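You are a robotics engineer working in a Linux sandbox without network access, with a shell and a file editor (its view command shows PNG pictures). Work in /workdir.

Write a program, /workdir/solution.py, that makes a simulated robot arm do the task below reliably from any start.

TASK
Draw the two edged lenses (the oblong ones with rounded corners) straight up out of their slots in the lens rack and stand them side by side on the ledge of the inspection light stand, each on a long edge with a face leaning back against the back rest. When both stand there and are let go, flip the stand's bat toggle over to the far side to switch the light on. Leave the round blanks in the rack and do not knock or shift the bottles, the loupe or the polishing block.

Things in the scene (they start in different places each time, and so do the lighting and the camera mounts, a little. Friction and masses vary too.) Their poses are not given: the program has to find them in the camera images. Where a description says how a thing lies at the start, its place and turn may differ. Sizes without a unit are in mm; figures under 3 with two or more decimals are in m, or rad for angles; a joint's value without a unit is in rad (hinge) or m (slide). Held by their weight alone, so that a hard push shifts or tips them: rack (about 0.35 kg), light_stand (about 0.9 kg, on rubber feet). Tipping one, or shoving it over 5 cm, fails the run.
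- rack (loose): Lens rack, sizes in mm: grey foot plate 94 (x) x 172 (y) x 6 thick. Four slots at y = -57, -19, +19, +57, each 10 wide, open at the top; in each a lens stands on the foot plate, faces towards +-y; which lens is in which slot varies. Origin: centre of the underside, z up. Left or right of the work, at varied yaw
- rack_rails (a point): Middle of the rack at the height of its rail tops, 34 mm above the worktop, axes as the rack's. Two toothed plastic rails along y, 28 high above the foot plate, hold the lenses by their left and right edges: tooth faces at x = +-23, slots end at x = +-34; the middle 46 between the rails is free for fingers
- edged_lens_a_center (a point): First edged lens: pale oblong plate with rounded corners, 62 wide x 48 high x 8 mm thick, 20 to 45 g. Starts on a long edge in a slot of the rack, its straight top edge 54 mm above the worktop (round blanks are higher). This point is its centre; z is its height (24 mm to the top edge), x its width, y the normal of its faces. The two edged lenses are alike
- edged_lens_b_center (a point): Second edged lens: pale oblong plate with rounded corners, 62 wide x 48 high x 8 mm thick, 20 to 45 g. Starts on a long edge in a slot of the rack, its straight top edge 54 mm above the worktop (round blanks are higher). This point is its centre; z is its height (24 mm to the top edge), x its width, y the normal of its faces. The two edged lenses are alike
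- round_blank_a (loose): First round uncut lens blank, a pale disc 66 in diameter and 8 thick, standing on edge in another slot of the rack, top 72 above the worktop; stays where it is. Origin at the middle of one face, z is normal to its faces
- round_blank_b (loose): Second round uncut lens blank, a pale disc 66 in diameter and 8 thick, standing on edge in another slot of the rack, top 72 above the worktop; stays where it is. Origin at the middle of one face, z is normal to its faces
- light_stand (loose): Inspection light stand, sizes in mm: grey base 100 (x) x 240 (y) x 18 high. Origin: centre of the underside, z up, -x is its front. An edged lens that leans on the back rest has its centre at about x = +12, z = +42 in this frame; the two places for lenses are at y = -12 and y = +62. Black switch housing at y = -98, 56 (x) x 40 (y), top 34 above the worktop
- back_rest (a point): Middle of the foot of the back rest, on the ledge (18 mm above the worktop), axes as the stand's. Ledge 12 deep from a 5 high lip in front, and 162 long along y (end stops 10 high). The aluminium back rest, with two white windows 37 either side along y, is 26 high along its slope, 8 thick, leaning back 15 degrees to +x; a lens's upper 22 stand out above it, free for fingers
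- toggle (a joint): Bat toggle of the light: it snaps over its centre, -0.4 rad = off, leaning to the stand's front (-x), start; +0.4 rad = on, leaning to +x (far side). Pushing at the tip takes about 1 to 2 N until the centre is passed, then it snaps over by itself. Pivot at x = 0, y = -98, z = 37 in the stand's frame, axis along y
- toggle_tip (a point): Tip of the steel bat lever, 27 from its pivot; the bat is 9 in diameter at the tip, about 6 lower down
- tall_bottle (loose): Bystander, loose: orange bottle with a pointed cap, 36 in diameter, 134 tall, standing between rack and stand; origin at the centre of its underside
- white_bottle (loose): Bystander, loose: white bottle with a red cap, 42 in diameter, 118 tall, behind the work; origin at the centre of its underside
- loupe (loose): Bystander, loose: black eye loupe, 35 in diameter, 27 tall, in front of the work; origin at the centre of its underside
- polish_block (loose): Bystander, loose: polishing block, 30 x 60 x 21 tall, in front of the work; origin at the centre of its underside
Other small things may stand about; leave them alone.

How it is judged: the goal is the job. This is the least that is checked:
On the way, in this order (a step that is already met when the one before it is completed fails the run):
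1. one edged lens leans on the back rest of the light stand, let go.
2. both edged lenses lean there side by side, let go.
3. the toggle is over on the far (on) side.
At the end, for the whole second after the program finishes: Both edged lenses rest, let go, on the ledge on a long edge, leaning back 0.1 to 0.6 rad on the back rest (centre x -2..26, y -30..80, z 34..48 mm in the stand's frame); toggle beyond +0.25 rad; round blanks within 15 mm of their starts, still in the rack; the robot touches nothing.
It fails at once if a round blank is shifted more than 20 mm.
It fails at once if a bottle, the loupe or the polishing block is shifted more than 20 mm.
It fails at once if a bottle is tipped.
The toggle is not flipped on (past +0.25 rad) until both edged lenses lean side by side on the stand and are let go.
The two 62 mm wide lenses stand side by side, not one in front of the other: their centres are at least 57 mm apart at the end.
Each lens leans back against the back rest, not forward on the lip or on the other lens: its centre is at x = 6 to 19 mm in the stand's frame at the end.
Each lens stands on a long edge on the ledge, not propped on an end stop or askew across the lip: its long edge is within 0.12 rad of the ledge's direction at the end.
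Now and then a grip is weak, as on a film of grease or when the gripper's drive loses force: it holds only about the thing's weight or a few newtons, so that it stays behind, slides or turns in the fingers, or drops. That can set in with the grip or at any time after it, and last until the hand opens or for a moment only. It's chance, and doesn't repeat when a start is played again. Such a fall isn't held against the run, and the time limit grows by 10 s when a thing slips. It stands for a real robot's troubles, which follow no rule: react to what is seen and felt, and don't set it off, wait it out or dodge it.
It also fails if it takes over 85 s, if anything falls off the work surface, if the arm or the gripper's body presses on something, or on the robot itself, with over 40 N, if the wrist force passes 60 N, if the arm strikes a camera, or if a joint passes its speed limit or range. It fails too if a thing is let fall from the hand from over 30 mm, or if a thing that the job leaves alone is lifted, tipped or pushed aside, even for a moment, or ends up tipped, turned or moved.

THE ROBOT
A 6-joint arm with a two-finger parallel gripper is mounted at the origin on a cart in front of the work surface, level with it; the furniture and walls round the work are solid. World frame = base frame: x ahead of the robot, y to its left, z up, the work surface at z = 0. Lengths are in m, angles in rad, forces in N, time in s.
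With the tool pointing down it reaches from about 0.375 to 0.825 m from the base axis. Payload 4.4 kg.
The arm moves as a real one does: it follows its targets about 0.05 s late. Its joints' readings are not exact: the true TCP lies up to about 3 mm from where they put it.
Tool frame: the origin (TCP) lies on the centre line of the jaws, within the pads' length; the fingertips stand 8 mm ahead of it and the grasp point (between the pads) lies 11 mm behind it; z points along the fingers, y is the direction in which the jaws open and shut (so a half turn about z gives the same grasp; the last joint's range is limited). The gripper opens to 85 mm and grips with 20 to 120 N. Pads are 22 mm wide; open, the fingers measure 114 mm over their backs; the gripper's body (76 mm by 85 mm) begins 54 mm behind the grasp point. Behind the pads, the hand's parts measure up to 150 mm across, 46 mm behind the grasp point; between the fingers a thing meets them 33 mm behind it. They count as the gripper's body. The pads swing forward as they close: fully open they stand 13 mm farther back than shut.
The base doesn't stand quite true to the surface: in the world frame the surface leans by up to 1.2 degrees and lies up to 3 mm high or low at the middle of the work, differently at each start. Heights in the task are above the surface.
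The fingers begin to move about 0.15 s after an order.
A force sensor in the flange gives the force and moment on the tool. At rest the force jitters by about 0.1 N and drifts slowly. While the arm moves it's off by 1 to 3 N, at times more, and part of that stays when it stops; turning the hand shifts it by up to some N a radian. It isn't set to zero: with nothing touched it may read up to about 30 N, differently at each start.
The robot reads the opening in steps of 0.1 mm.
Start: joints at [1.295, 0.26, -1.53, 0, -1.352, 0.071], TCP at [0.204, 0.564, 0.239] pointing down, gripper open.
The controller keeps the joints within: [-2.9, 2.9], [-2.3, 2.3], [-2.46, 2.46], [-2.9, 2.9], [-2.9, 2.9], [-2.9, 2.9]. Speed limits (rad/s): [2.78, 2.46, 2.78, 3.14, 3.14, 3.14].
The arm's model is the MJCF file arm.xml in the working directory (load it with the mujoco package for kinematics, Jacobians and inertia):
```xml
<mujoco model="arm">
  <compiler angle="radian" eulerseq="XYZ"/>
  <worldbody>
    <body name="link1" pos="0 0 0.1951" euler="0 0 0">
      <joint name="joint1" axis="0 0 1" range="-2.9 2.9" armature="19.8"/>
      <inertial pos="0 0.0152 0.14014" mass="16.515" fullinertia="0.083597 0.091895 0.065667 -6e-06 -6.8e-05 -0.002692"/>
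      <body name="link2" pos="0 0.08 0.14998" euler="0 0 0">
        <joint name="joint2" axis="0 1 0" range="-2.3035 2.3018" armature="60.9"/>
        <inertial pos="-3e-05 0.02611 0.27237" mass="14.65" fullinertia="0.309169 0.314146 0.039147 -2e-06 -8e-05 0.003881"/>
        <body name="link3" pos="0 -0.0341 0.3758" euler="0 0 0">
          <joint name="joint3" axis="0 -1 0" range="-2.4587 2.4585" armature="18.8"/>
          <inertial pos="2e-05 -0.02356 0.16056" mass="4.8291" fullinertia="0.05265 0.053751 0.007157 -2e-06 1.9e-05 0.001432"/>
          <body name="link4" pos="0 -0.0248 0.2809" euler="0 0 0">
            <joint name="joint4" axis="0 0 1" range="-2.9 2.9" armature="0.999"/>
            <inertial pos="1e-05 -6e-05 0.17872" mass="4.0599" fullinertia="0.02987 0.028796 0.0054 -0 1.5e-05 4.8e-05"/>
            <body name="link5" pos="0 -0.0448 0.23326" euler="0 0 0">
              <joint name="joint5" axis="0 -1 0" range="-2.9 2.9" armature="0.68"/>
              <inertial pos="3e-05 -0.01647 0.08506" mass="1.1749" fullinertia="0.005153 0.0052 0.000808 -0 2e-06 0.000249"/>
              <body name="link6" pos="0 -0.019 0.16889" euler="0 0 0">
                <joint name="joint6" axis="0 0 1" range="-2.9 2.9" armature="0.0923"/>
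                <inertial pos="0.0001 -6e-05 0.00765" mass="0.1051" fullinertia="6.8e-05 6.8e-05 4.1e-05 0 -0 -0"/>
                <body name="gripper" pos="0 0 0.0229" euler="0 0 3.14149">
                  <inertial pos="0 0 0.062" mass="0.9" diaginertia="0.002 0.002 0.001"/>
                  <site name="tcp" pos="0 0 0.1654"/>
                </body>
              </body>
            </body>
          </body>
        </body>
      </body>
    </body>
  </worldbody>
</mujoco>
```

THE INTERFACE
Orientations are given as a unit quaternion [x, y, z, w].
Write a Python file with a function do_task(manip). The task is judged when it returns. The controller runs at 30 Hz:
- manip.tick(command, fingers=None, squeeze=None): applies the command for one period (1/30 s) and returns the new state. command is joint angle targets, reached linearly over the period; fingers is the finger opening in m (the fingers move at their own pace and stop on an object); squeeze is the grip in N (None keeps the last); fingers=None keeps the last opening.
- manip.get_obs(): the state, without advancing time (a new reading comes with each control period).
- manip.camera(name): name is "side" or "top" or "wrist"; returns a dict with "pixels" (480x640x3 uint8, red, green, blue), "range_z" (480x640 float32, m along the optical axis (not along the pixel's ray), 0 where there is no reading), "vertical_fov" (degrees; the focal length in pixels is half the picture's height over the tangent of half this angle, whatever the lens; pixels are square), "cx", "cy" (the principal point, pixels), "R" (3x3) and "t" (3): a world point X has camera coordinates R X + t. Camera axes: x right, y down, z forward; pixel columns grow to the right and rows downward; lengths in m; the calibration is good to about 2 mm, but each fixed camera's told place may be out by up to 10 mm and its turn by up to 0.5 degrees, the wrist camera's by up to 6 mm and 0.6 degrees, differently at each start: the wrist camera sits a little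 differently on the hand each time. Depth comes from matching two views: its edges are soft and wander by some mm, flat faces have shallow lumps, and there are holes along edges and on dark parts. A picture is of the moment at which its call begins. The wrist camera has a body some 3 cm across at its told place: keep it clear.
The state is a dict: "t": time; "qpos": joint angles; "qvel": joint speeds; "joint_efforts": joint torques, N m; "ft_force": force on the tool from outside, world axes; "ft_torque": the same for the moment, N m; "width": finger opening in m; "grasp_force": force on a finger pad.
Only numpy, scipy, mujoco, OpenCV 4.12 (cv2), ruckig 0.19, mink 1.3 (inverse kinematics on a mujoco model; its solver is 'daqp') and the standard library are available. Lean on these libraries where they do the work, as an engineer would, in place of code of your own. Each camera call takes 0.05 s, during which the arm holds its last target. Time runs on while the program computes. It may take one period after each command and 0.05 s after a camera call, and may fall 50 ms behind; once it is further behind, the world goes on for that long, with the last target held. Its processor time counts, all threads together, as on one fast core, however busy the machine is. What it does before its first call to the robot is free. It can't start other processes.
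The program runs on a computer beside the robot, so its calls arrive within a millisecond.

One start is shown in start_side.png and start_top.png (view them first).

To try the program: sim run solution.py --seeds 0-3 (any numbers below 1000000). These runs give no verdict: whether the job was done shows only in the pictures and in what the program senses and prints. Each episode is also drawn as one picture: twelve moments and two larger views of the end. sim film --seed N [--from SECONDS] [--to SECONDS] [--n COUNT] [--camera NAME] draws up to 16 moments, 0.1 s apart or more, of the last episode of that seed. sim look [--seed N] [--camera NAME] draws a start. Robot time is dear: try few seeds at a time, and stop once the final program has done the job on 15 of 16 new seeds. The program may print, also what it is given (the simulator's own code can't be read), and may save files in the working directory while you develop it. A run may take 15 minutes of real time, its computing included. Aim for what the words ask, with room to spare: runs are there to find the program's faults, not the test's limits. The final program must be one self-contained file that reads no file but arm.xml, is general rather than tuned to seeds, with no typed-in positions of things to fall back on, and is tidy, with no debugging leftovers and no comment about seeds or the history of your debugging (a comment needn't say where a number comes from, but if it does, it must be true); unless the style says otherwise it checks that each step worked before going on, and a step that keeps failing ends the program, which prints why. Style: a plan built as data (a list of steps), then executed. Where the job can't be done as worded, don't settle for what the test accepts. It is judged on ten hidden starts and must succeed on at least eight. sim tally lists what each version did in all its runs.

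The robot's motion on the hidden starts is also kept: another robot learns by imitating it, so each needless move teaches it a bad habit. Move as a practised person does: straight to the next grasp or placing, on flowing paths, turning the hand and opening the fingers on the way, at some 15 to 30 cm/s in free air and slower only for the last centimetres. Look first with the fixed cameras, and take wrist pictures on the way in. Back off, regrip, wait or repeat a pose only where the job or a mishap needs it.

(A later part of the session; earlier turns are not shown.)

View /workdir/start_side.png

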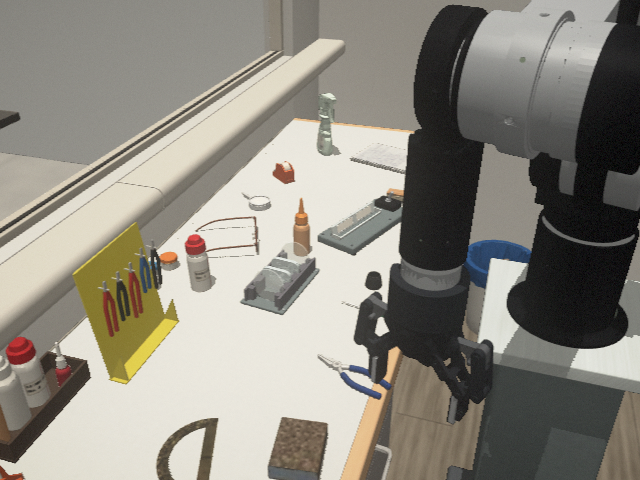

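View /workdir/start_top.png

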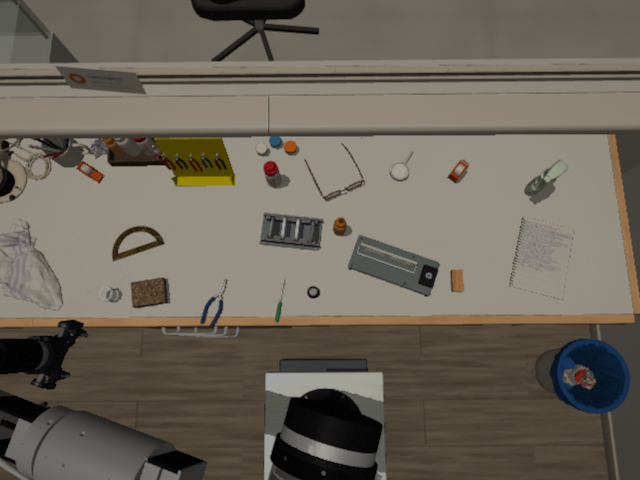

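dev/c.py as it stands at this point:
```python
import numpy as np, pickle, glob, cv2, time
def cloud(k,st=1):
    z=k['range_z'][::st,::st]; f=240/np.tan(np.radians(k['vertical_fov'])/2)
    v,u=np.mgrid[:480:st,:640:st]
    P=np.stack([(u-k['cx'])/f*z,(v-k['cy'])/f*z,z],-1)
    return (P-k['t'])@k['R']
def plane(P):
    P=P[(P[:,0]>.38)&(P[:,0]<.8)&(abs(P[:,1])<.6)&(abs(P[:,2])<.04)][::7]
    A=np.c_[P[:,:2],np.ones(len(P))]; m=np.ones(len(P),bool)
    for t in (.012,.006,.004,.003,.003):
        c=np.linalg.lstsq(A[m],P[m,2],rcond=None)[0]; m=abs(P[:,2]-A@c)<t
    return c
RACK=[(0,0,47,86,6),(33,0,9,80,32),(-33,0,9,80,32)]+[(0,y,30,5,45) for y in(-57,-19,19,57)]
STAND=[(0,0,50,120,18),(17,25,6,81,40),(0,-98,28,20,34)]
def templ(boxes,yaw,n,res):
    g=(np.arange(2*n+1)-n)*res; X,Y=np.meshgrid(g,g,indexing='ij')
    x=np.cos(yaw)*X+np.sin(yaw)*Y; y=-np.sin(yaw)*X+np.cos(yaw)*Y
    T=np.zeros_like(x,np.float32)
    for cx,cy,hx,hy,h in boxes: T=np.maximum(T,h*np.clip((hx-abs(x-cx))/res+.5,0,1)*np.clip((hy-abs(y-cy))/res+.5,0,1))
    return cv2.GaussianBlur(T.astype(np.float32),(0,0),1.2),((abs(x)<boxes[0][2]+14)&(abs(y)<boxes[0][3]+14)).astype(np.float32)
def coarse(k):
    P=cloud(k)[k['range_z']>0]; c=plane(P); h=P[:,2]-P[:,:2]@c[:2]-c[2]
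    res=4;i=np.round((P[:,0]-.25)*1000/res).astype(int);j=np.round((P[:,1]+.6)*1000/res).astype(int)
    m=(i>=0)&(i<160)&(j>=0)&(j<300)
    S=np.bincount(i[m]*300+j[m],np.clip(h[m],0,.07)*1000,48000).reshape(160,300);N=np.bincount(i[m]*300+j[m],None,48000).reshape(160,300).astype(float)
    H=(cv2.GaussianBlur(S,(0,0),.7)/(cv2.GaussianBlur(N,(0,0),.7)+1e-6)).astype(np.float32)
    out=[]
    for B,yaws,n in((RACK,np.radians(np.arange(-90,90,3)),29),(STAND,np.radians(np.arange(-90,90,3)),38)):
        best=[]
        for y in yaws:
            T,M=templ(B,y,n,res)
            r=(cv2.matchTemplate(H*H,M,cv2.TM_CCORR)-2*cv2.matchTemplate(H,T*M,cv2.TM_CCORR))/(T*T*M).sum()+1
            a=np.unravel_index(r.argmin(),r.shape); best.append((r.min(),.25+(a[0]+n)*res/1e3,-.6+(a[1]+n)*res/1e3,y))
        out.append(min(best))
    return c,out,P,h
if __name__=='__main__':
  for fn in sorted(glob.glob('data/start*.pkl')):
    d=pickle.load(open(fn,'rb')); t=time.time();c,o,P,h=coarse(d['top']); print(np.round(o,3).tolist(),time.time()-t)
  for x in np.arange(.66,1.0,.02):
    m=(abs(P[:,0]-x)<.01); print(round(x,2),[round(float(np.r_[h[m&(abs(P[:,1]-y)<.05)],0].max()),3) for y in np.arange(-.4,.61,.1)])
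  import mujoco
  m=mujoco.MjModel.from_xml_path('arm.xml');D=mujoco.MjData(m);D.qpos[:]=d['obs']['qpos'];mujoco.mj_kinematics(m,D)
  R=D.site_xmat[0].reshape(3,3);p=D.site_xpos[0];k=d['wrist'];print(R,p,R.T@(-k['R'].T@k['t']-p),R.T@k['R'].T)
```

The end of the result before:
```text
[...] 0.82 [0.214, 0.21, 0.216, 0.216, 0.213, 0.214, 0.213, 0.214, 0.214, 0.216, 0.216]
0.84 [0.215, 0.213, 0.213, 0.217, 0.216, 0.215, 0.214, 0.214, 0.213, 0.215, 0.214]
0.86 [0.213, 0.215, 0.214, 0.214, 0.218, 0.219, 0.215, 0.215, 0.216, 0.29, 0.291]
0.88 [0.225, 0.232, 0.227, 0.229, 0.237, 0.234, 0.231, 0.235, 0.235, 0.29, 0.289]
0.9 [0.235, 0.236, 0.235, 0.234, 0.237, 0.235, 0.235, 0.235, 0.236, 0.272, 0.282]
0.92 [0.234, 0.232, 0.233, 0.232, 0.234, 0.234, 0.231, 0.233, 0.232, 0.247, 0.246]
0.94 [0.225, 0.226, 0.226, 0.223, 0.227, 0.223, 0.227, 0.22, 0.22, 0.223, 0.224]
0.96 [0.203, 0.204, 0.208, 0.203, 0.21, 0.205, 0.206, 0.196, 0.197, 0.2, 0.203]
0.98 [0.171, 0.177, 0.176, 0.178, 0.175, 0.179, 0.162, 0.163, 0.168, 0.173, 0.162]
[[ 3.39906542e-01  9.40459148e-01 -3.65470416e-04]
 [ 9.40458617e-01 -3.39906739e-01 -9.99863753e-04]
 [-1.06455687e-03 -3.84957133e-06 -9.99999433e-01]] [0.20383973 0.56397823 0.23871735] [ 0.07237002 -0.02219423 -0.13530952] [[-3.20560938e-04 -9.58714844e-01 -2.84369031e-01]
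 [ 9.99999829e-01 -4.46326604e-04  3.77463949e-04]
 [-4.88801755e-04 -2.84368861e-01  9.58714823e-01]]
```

```bash
cd /workdir; cat > dev/look.py <<'E'
import numpy as np, pickle, time, os, sys, mujoco, mink, cv2
from scipy.spatial.transform import Rotation as Rot
E
sed -n '/^def cloud/,/^    return c,out,P,h/p' dev/c.py | sed 's/for B,yaws,n in((RACK,\(.*\),29),(STAND,\(.*\),38)):/for B,yaws,n in((STAND,\2,38),(RACK,\1,29)):/; s/        out.append(min(best))/        out.append(min(best)); b=out[-1]; i0=int(round((b[1]-.25)*250)); j0=int(round((b[2]+.6)*250)); H[i0-n:i0+n+1,j0-n:j0+n+1]*=1-templ(B,b[3],n,res)[1]/' >> dev/look.py
cat >> dev/look.py <<'E'
M=mujoco.MjModel.from_xml_path('arm.xml'); C=mink.Configuration(M); T=mink.FrameTask('tcp','site',1.,1.)
def rot(a): return Rot.from_euler('ZX',[a[0],np.pi+a[1]]).as_matrix()
def ik(x,q):
    C.update(q); T.set_target(mink.SE3.from_rotation_and_translation(mink.SO3.from_matrix(rot(x[3:])),x[:3]))
    for _ in range(3): C.integrate_inplace(mink.solve_ik(C,[T],1.,'daqp',1e-9),1.)
    return C.q.copy()
def do_task(manip):
    log={'top':manip.camera('top'),'side':manip.camera('side'),'w':[],'tr':[]}
    c,(st,rk),_,_=coarse(log['top']); log['coarse']=(c,st,rk); print(st,rk)
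    q=manip.get_obs()['qpos']; C.update(q); t=C.get_transform_frame_to_world('tcp','site'); R=t.rotation().as_matrix()
    S={'x':np.r_[t.translation(),np.arctan2(R[1,0],R[0,0]),0],'q':q}
    def go(x,dur,f=None,snap=None):
        x=np.array(x,float);n=int(dur*30)
        for i in range(1,n+1):
            s=i/n;s=s**3*(10-15*s+6*s*s); S['q']=ik(S['x']+(x-S['x'])*s,S['q']); o=manip.tick(S['q'],f,20); log['tr'].append((S['q'],o))
            if snap and i==int(n*snap): log['w'].append((manip.camera('wrist'),o,manip.get_obs()))
        S['x']=x
        for i in range(6): o=manip.tick(S['q']); log['tr'].append((S['q'],o))
        log['w'].append((manip.camera('wrist'),o,manip.get_obs()))
    log['w'].append((manip.camera('wrist'),manip.get_obs(),manip.get_obs()))
    go([rk[1],rk[2],.19,rk[3],0],3,.022)
    go([rk[1],rk[2],.11,rk[3],0],1,snap=.5)
    go([rk[1],rk[2],.19,rk[3],0],1,.008)
    u=np.array([np.cos(st[3]),np.sin(st[3])]);v=np.array([-u[1],u[0]]);p=np.array(st[1:3])
    go([*(p+.03*u+.025*v),.19,st[3]+np.pi/2,-.26],3)
    go([*(p+.02*u+.025*v),.11,st[3]+np.pi/2,-.26],1)
    go([*(p+.02*u+.025*v),.19,st[3]+np.pi/2,0],1,0.)
    pickle.dump(log,open(f'data/look_{int(rk[1]*1000)}_{int(rk[2]*1000)}.pkl','wb'))
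E
python - <<'E'
import sys;sys.path.insert(0,'dev')
from look import *
print(rot([np.pi/2,-.26]))
import glob
for fn in sorted(glob.glob('data/start*')): print(np.round(coarse(pickle.load(open(fn,'rb'))['top'])[1],3).tolist())
E
```

```text
[[ 1.70002901e-16  9.66389978e-01  2.57080552e-01]
 [ 1.00000000e+00 -1.63064007e-16 -2.77555756e-17]
 [ 0.00000000e+00  2.57080552e-01 -9.66389978e-01]]
[[0.052, 0.582, 0.328, -0.052], [0.168, 0.434, -0.12, 0.681]]
[[0.035, 0.522, 0.284, -0.262], [0.364, 0.594, -0.244, 0.0]]
[[0.049, 0.542, -0.252, 0.157], [0.084, 0.514, 0.104, -0.628]]
[[0.045, 0.474, -0.164, -0.367], [0.127, 0.506, 0.124, -0.785]]
[[0.043, 0.486, -0.256, -0.105], [0.159, 0.582, 0.264, 0.367]]
[[0.048, 0.534, 0.332, -0.367], [0.206, 0.582, -0.252, 0.105]]
[[0.041, 0.506, -0.256, -0.262], [0.186, 0.522, 0.324, -0.314]]
[[0.042, 0.514, 0.352, 0.262], [0.111, 0.526, -0.092, -0.262]]
```

```bash
cd /workdir; sed -i 's/-\.26\]/.26]/' dev/look.py; sim run dev/look.py --seeds 0-3; cat > dev/v2.py <<'E'
from c import *
import sys
for n,fn in enumerate(sorted(glob.glob('data/look_*.pkl'))):
    d=pickle.load(open(fn,'rb')); rows=[]
    for i in (1,3,5,6):
        k=d['w'][i][0]; P=cloud(k); c=plane(P[k['range_z']>0]); h=P[...,2]-P[...,:2]@c[:2]-c[2]
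        print(fn,i,c.round(4),d['coarse'][0].round(4))
        hv=cv2.applyColorMap(np.clip((h+.005)/.08*255,0,255).astype(np.uint8),cv2.COLORMAP_TURBO); hv[k['range_z']==0]=0
        rows.append(np.hstack([k['pixels'][...,::-1],hv]))
    cv2.imwrite(f'pics/l{n}.png',np.vstack(rows))
E
python dev/v2.py; ls pics
```

View /workdir/pics/l0.png

View /workdir/pics/l3.png

```text
seed 0: ran (13.15 s, 0.15 s of it while the program computed)
  peaks (forces smoothed over 0.04 s; joint_speed as a share of its limit): {'wrist_N': 1.43, 'joint_speed': 0.59}
  printed:
    (np.float32(0.048527718), np.float64(0.542), np.float64(-0.252), np.float64(0.15707963267948966)) (np.float32(0.08424443), np.float64(0.514), np.float64(0.10399999999999998), np.float64(-0.6283185307179586))
seed 1: ran (13.14 s, 0.14 s of it while the program computed)
  peaks (forces smoothed over 0.04 s; joint_speed as a share of its limit): {'wrist_N': 1.46, 'joint_speed': 0.42}
  printed:
    (np.float32(0.052416623), np.float64(0.5820000000000001), np.float64(0.32800000000000007), np.float64(-0.05235987755982989)) (np.float32(0.16823441), np.float64(0.434), np.float64(-0.12), np.float64(0.6806784082777885))
seed 2: ran (13.11 s, 0.11 s of it while the program computed)
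  peaks (forces smoothed over 0.04 s; joint_speed as a share of its limit): {'wrist_N': 1.44, 'joint_speed': 0.54}
  printed:
    (np.float32(0.045009494), np.float64(0.474), np.float64(-0.16399999999999998), np.float64(-0.3665191429188092)) (np.float32(0.12726206), np.float64(0.506), np.float64(0.124), np.float64(-0.7853981633974483))
seed 3: ran (13.15 s, 0.15 s of it while the program computed)
  peaks (forces smoothed over 0.04 s; joint_speed as a share of its limit): {'wrist_N': 1.31, 'joint_speed': 0.48}
  printed:
    (np.float32(0.03470832), np.float64(0.522), np.float64(0.28400000000000003), np.float64(-0.2617993877991494)) (np.float32(0.36443365), np.float64(0.594), np.float64(-0.244), np.float64(0.0))
seed 0 drawn, picture: /workdir/pics/film_12_0.png
seed 1 drawn, picture: /workdir/pics/film_12_1.png
seed 2 drawn, picture: /workdir/pics/film_12_2.png
seed 3 drawn, picture: /workdir/pics/film_12_3.png
4 run
data/look_434_-120.pkl 1 [-0.0219  0.003   0.0141] [-0.0199  0.0062  0.0102]
data/look_434_-120.pkl 3 [-0.0463 -0.0154  0.0245] [-0.0199  0.0062  0.0102]
data/look_434_-120.pkl 5 [-0.0185 -0.0008  0.0136] [-0.0199  0.0062  0.0102]
data/look_434_-120.pkl 6 [-0.0191 -0.0019  0.014 ] [-0.0199  0.0062  0.0102]
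data/look_506_124.pkl 1 [-0.0039  0.0123  0.0026] [0.0028 0.0169 0.0022]
data/look_506_124.pkl 3 [-0.0039  0.012   0.0023] [0.0028 0.0169 0.0022]
data/look_506_124.pkl 5 [ 0.006   0.0164 -0.0023] [0.0028 0.0169 0.0022]
data/look_506_124.pkl 6 [ 0.0066  0.0166 -0.0029] [0.0028 0.0169 0.0022]
data/look_514_103.pkl 1 [-0.0009  0.0211  0.0053] [-0.002   0.0108  0.0027]
data/look_514_103.pkl 3 [-0.001   0.021   0.0051] [-0.002   0.0108  0.0027]
data/look_514_103.pkl 5 [-0.0107  0.0142  0.0118] [-0.002   0.0108  0.0027]
data/look_514_103.pkl 6 [-0.0104  0.0144  0.0114] [-0.002   0.0108  0.0027]
data/look_594_-244.pkl 1 [ 0.0157  0.0144 -0.0045] [ 0.0175 -0.0002 -0.0121]
data/look_594_-244.pkl 3 [ 0.0155  0.0142 -0.0046] [ 0.0175 -0.0002 -0.0121]
data/look_594_-244.pkl 5 [ 0.0108  0.0079 -0.0045] [ 0.0175 -0.0002 -0.0121]
data/look_594_-244.pkl 6 [ 0.011   0.0078 -0.0049] [ 0.0175 -0.0002 -0.0121]
a.png
b.png
film_12_0.png
film_12_1.png
film_12_2.png
film_12_3.png
l0.png
l1.png
l2.png
l3.png
w.png
```

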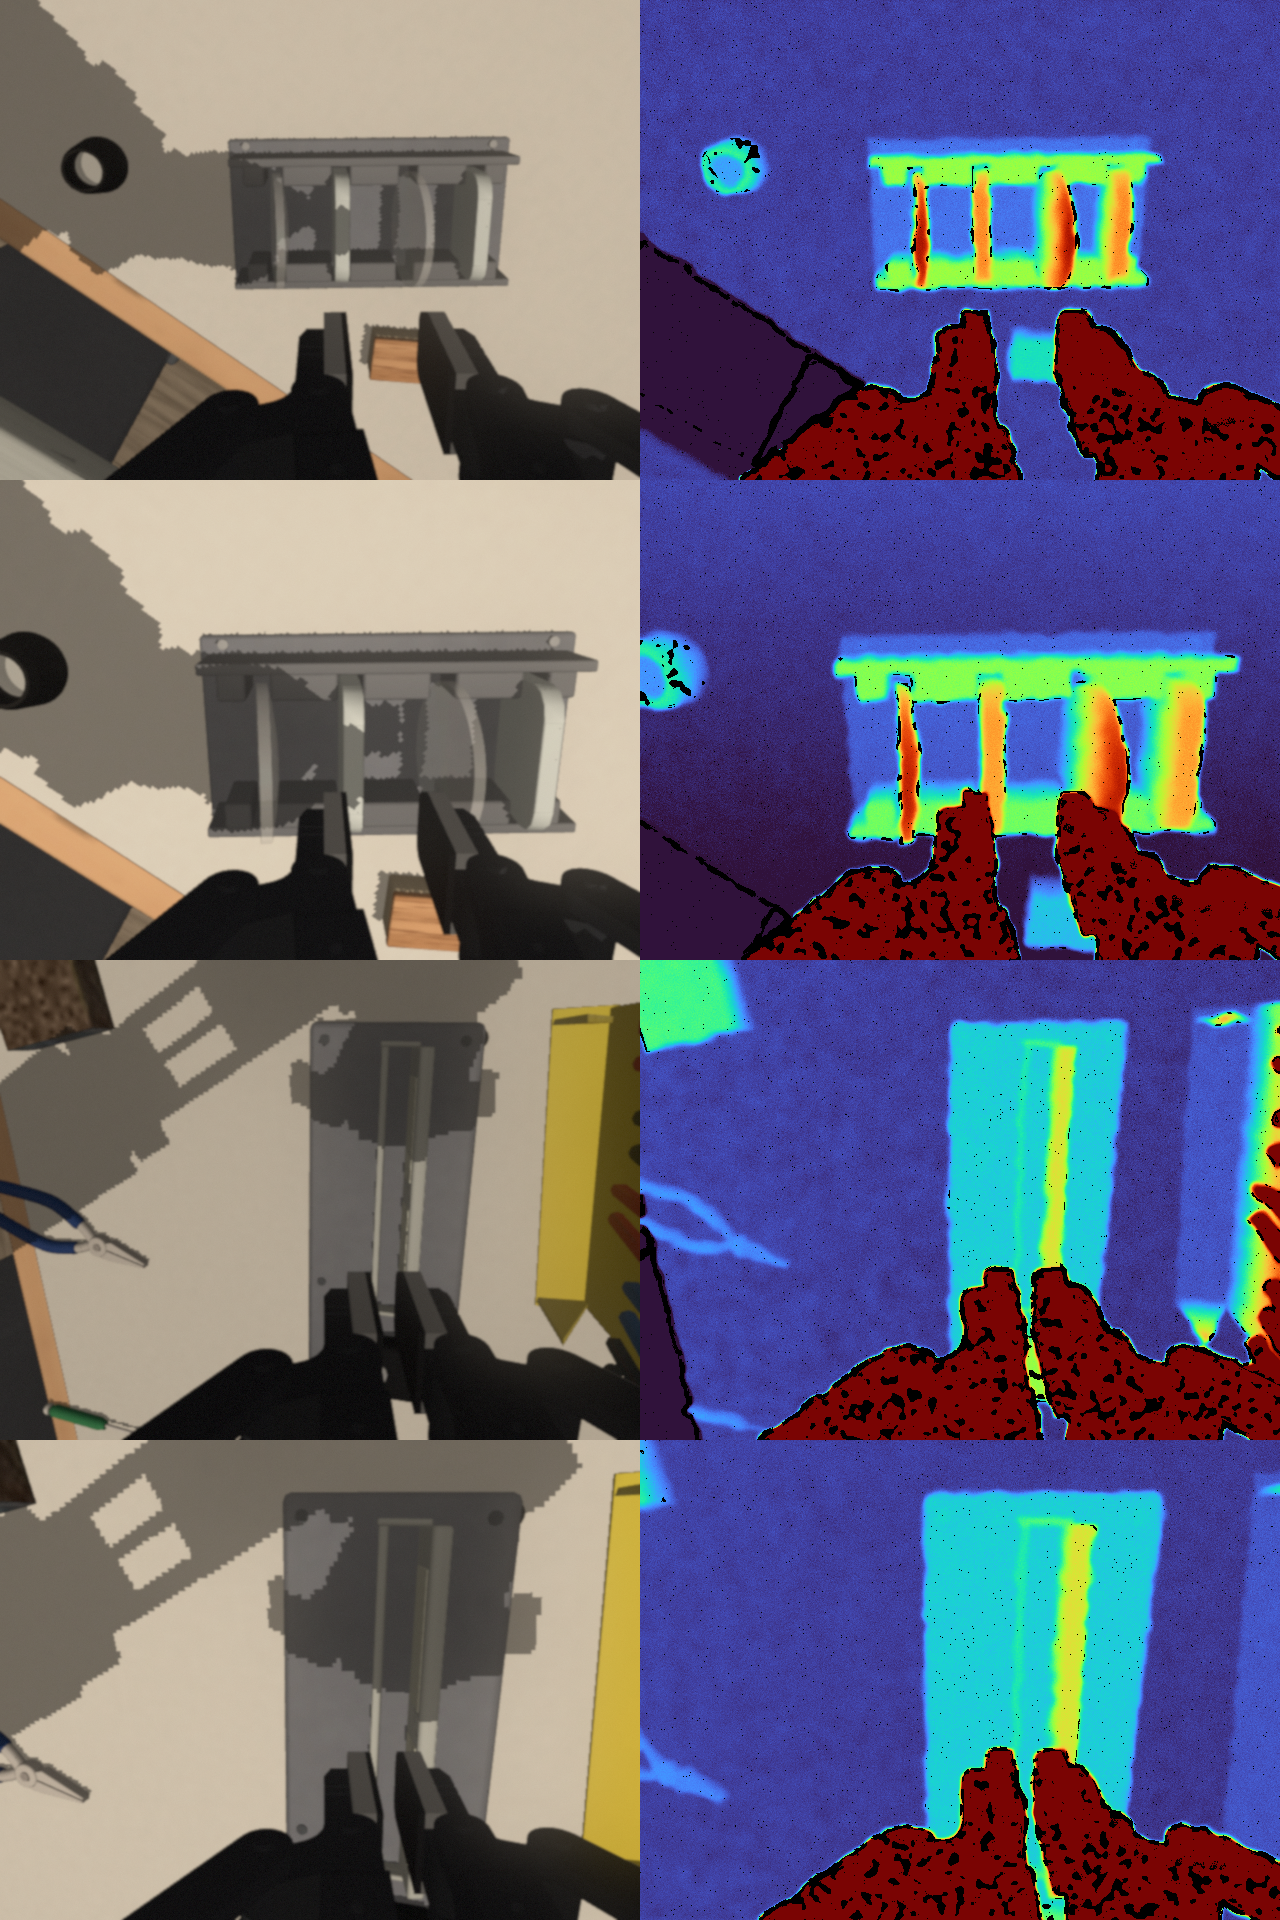

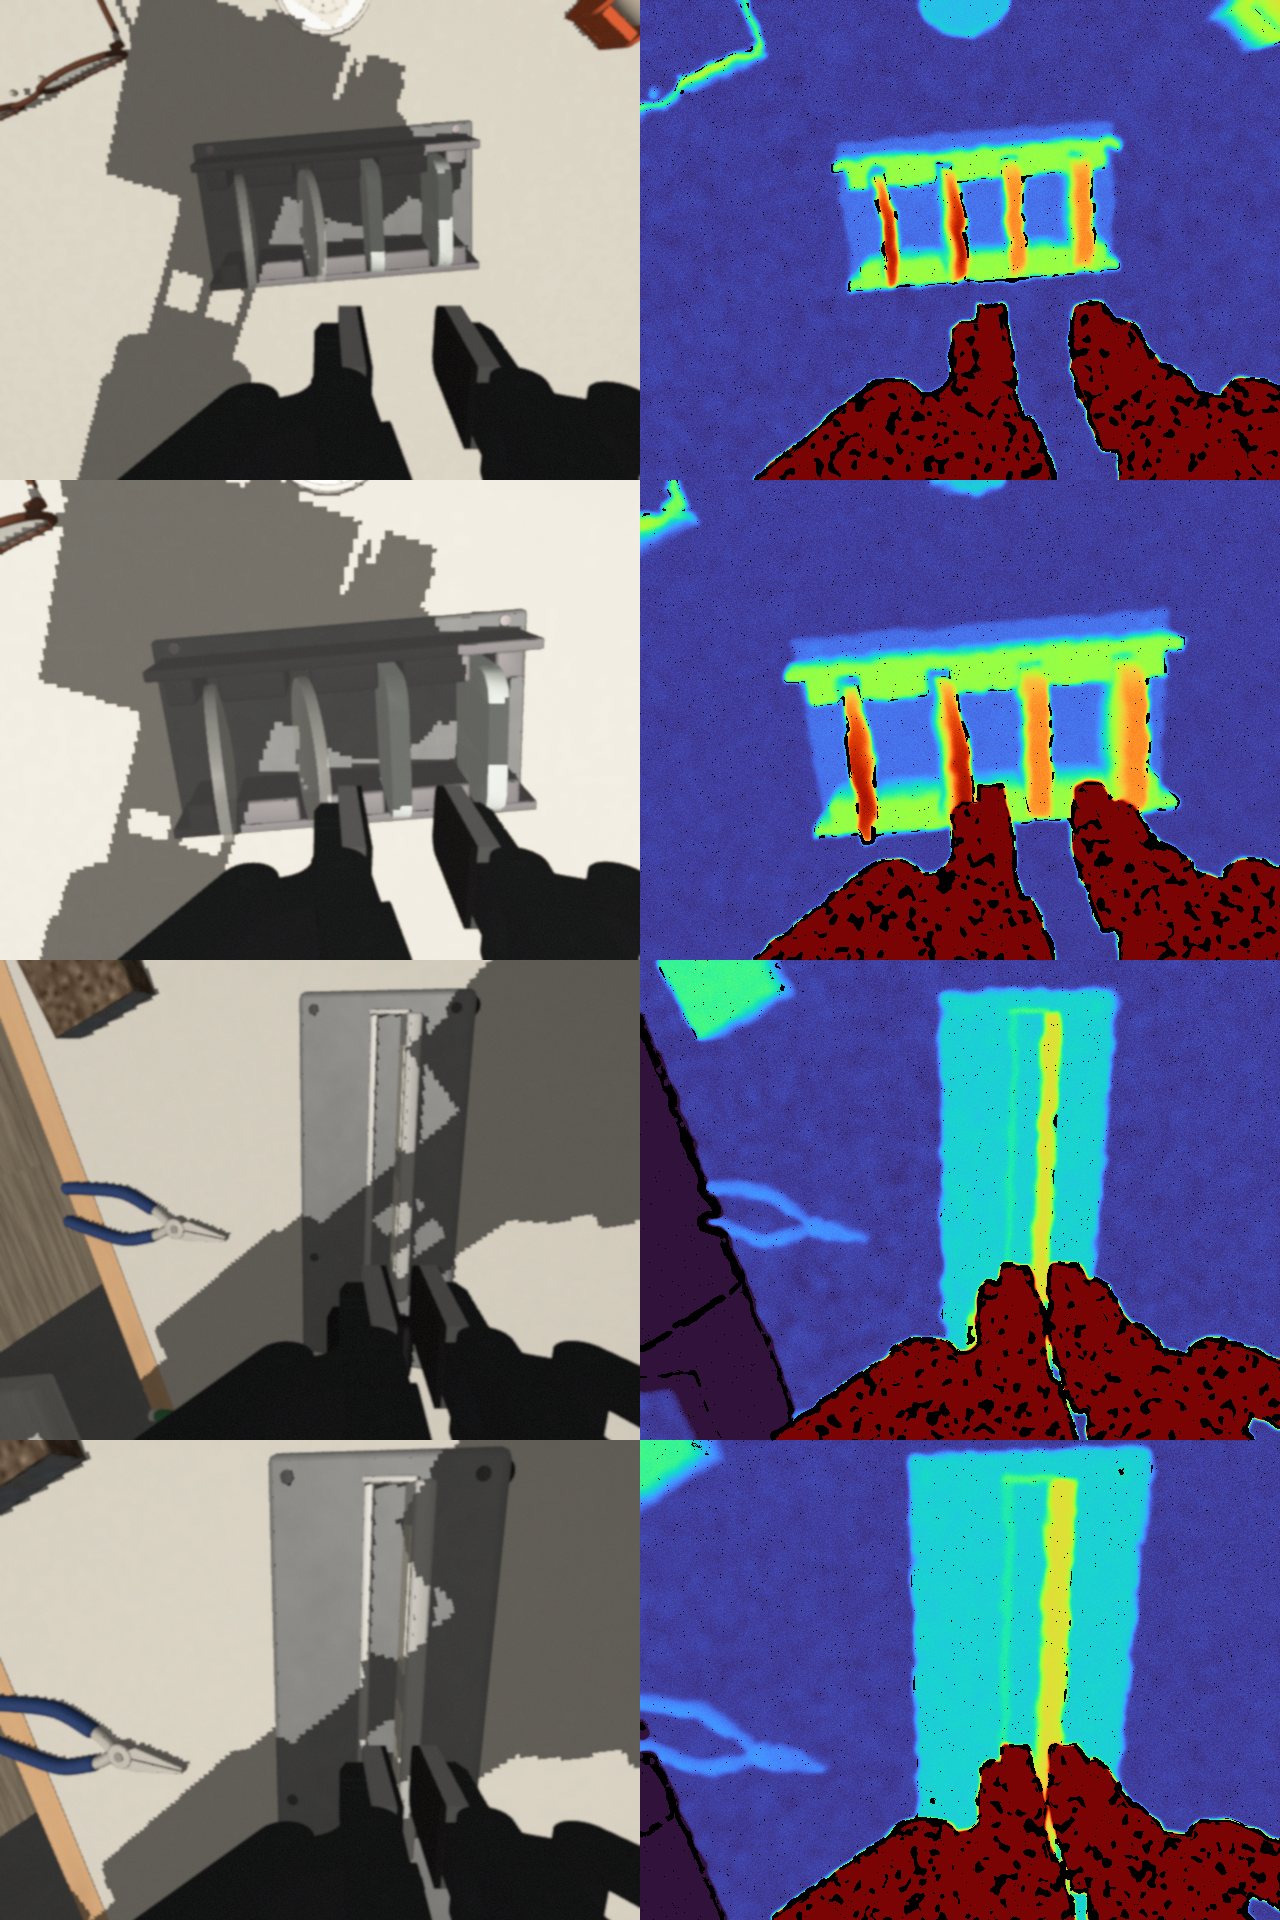

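```bash
cd /workdir; cat > dev/v3.py <<'E'
from c import *
import mujoco
m=mujoco.MjModel.from_xml_path('arm.xml');D=mujoco.MjData(m)
def fk(q):
    D.qpos[:]=q;mujoco.mj_kinematics(m,D);return D.site_xmat[0].reshape(3,3).copy(),D.site_xpos[0].copy()
def scat(a,b,col,ra,rb,s=5,lo=None,hi=None):
    W=int((ra[1]-ra[0])*s);H=int((rb[1]-rb[0])*s);im=np.zeros((H,W,3),np.uint8)
    for g in range(int(np.ceil(ra[0]/10))*10,int(ra[1]),10): im[:,int((g-ra[0])*s)]=110 if g==0 else 50
    for g in range(int(np.ceil(rb[0]/10))*10,int(rb[1]),10): im[H-1-int((g-rb[0])*s)]=110 if g==0 else 50
    i=((a-ra[0])*s).astype(int);j=H-1-((b-rb[0])*s).astype(int);k=(i>=0)&(i<W)&(j>=0)&(j<H)
    c=cv2.applyColorMap(np.clip((col-lo)/(hi-lo)*255,0,255).astype(np.uint8)[:,None],cv2.COLORMAP_TURBO)[:,0]
    im[j[k],i[k]]=c[k];return im
if __name__=='__main__':
  rows=[]
  for n,fn in enumerate(sorted(glob.glob('data/look_*.pkl'))):
    d=pickle.load(open(fn,'rb')); r=[]
    for i,(k,o,o2) in enumerate(d['w']):
        R,p=fk(o['qpos']); R2,p2=fk(o2['qpos']);cp=-k['R'].T@k['t']
        if n==0: print(i,o['width'],(R.T@(cp-p)*1e3).round(2),(R2.T@(cp-p2)*1e3).round(2),o['t'],o2['t'],o['ft_force'].round(2))
        if i in(0,1):
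            Q=(cloud(k)[k['range_z']>0]-p)@R*1e3; Q=Q[Q[:,2]<25]
            r+=[scat(Q[:,1],-Q[:,2],Q[:,0],(-70,70),(-20,60),4,-15,25)]+([scat(Q[:,0],-Q[:,2],Q[:,1],(-30,30),(-20,60),4,-40,40)])
    rows.append(np.hstack(r))
  cv2.imwrite('pics/a.png',np.vstack(rows))
E
python dev/v3.py
```

View /workdir/pics/a.png

View /workdir/pics/film_12_1.png

```text
0 0.085375 [  72.37  -22.2  -135.31] [  72.37  -22.2  -135.31] 0.2917 0.2917 [  1.52 -10.38  -4.69]
1 0.022 [  72.37  -22.2  -135.31] [  72.37  -22.2  -135.31] 3.4917 3.5417 [ -0.92 -10.89  -4.65]
2 0.022 [  72.37  -22.19 -135.31] [  73.62  -20.91 -144.69] 4.0417 4.0917 [-1.09 -9.98 -4.53]
3 0.022 [  72.37  -22.2  -135.31] [  72.33  -22.24 -134.99] 4.7917 4.8417 [ -1.13 -11.03  -4.43]
4 0.008 [  72.37  -22.2  -135.3 ] [  72.37  -22.19 -135.31] 6.0417 6.0917 [ -0.98 -11.34  -4.67]
5 0.008 [  72.37  -22.2  -135.31] [  72.37  -22.19 -135.31] 9.2917 9.3417 [ 3.42 -8.83 -6.  ]
6 0.008 [  72.36  -22.19 -135.3 ] [  72.37  -22.2  -135.31] 10.5417 10.5917 [ 3.65 -9.01 -5.57]
7 0.0 [  72.37  -22.2  -135.31] [  72.43  -22.2  -136.61] 11.7917 11.8417 [ 2.96 -8.77 -4.92]
```

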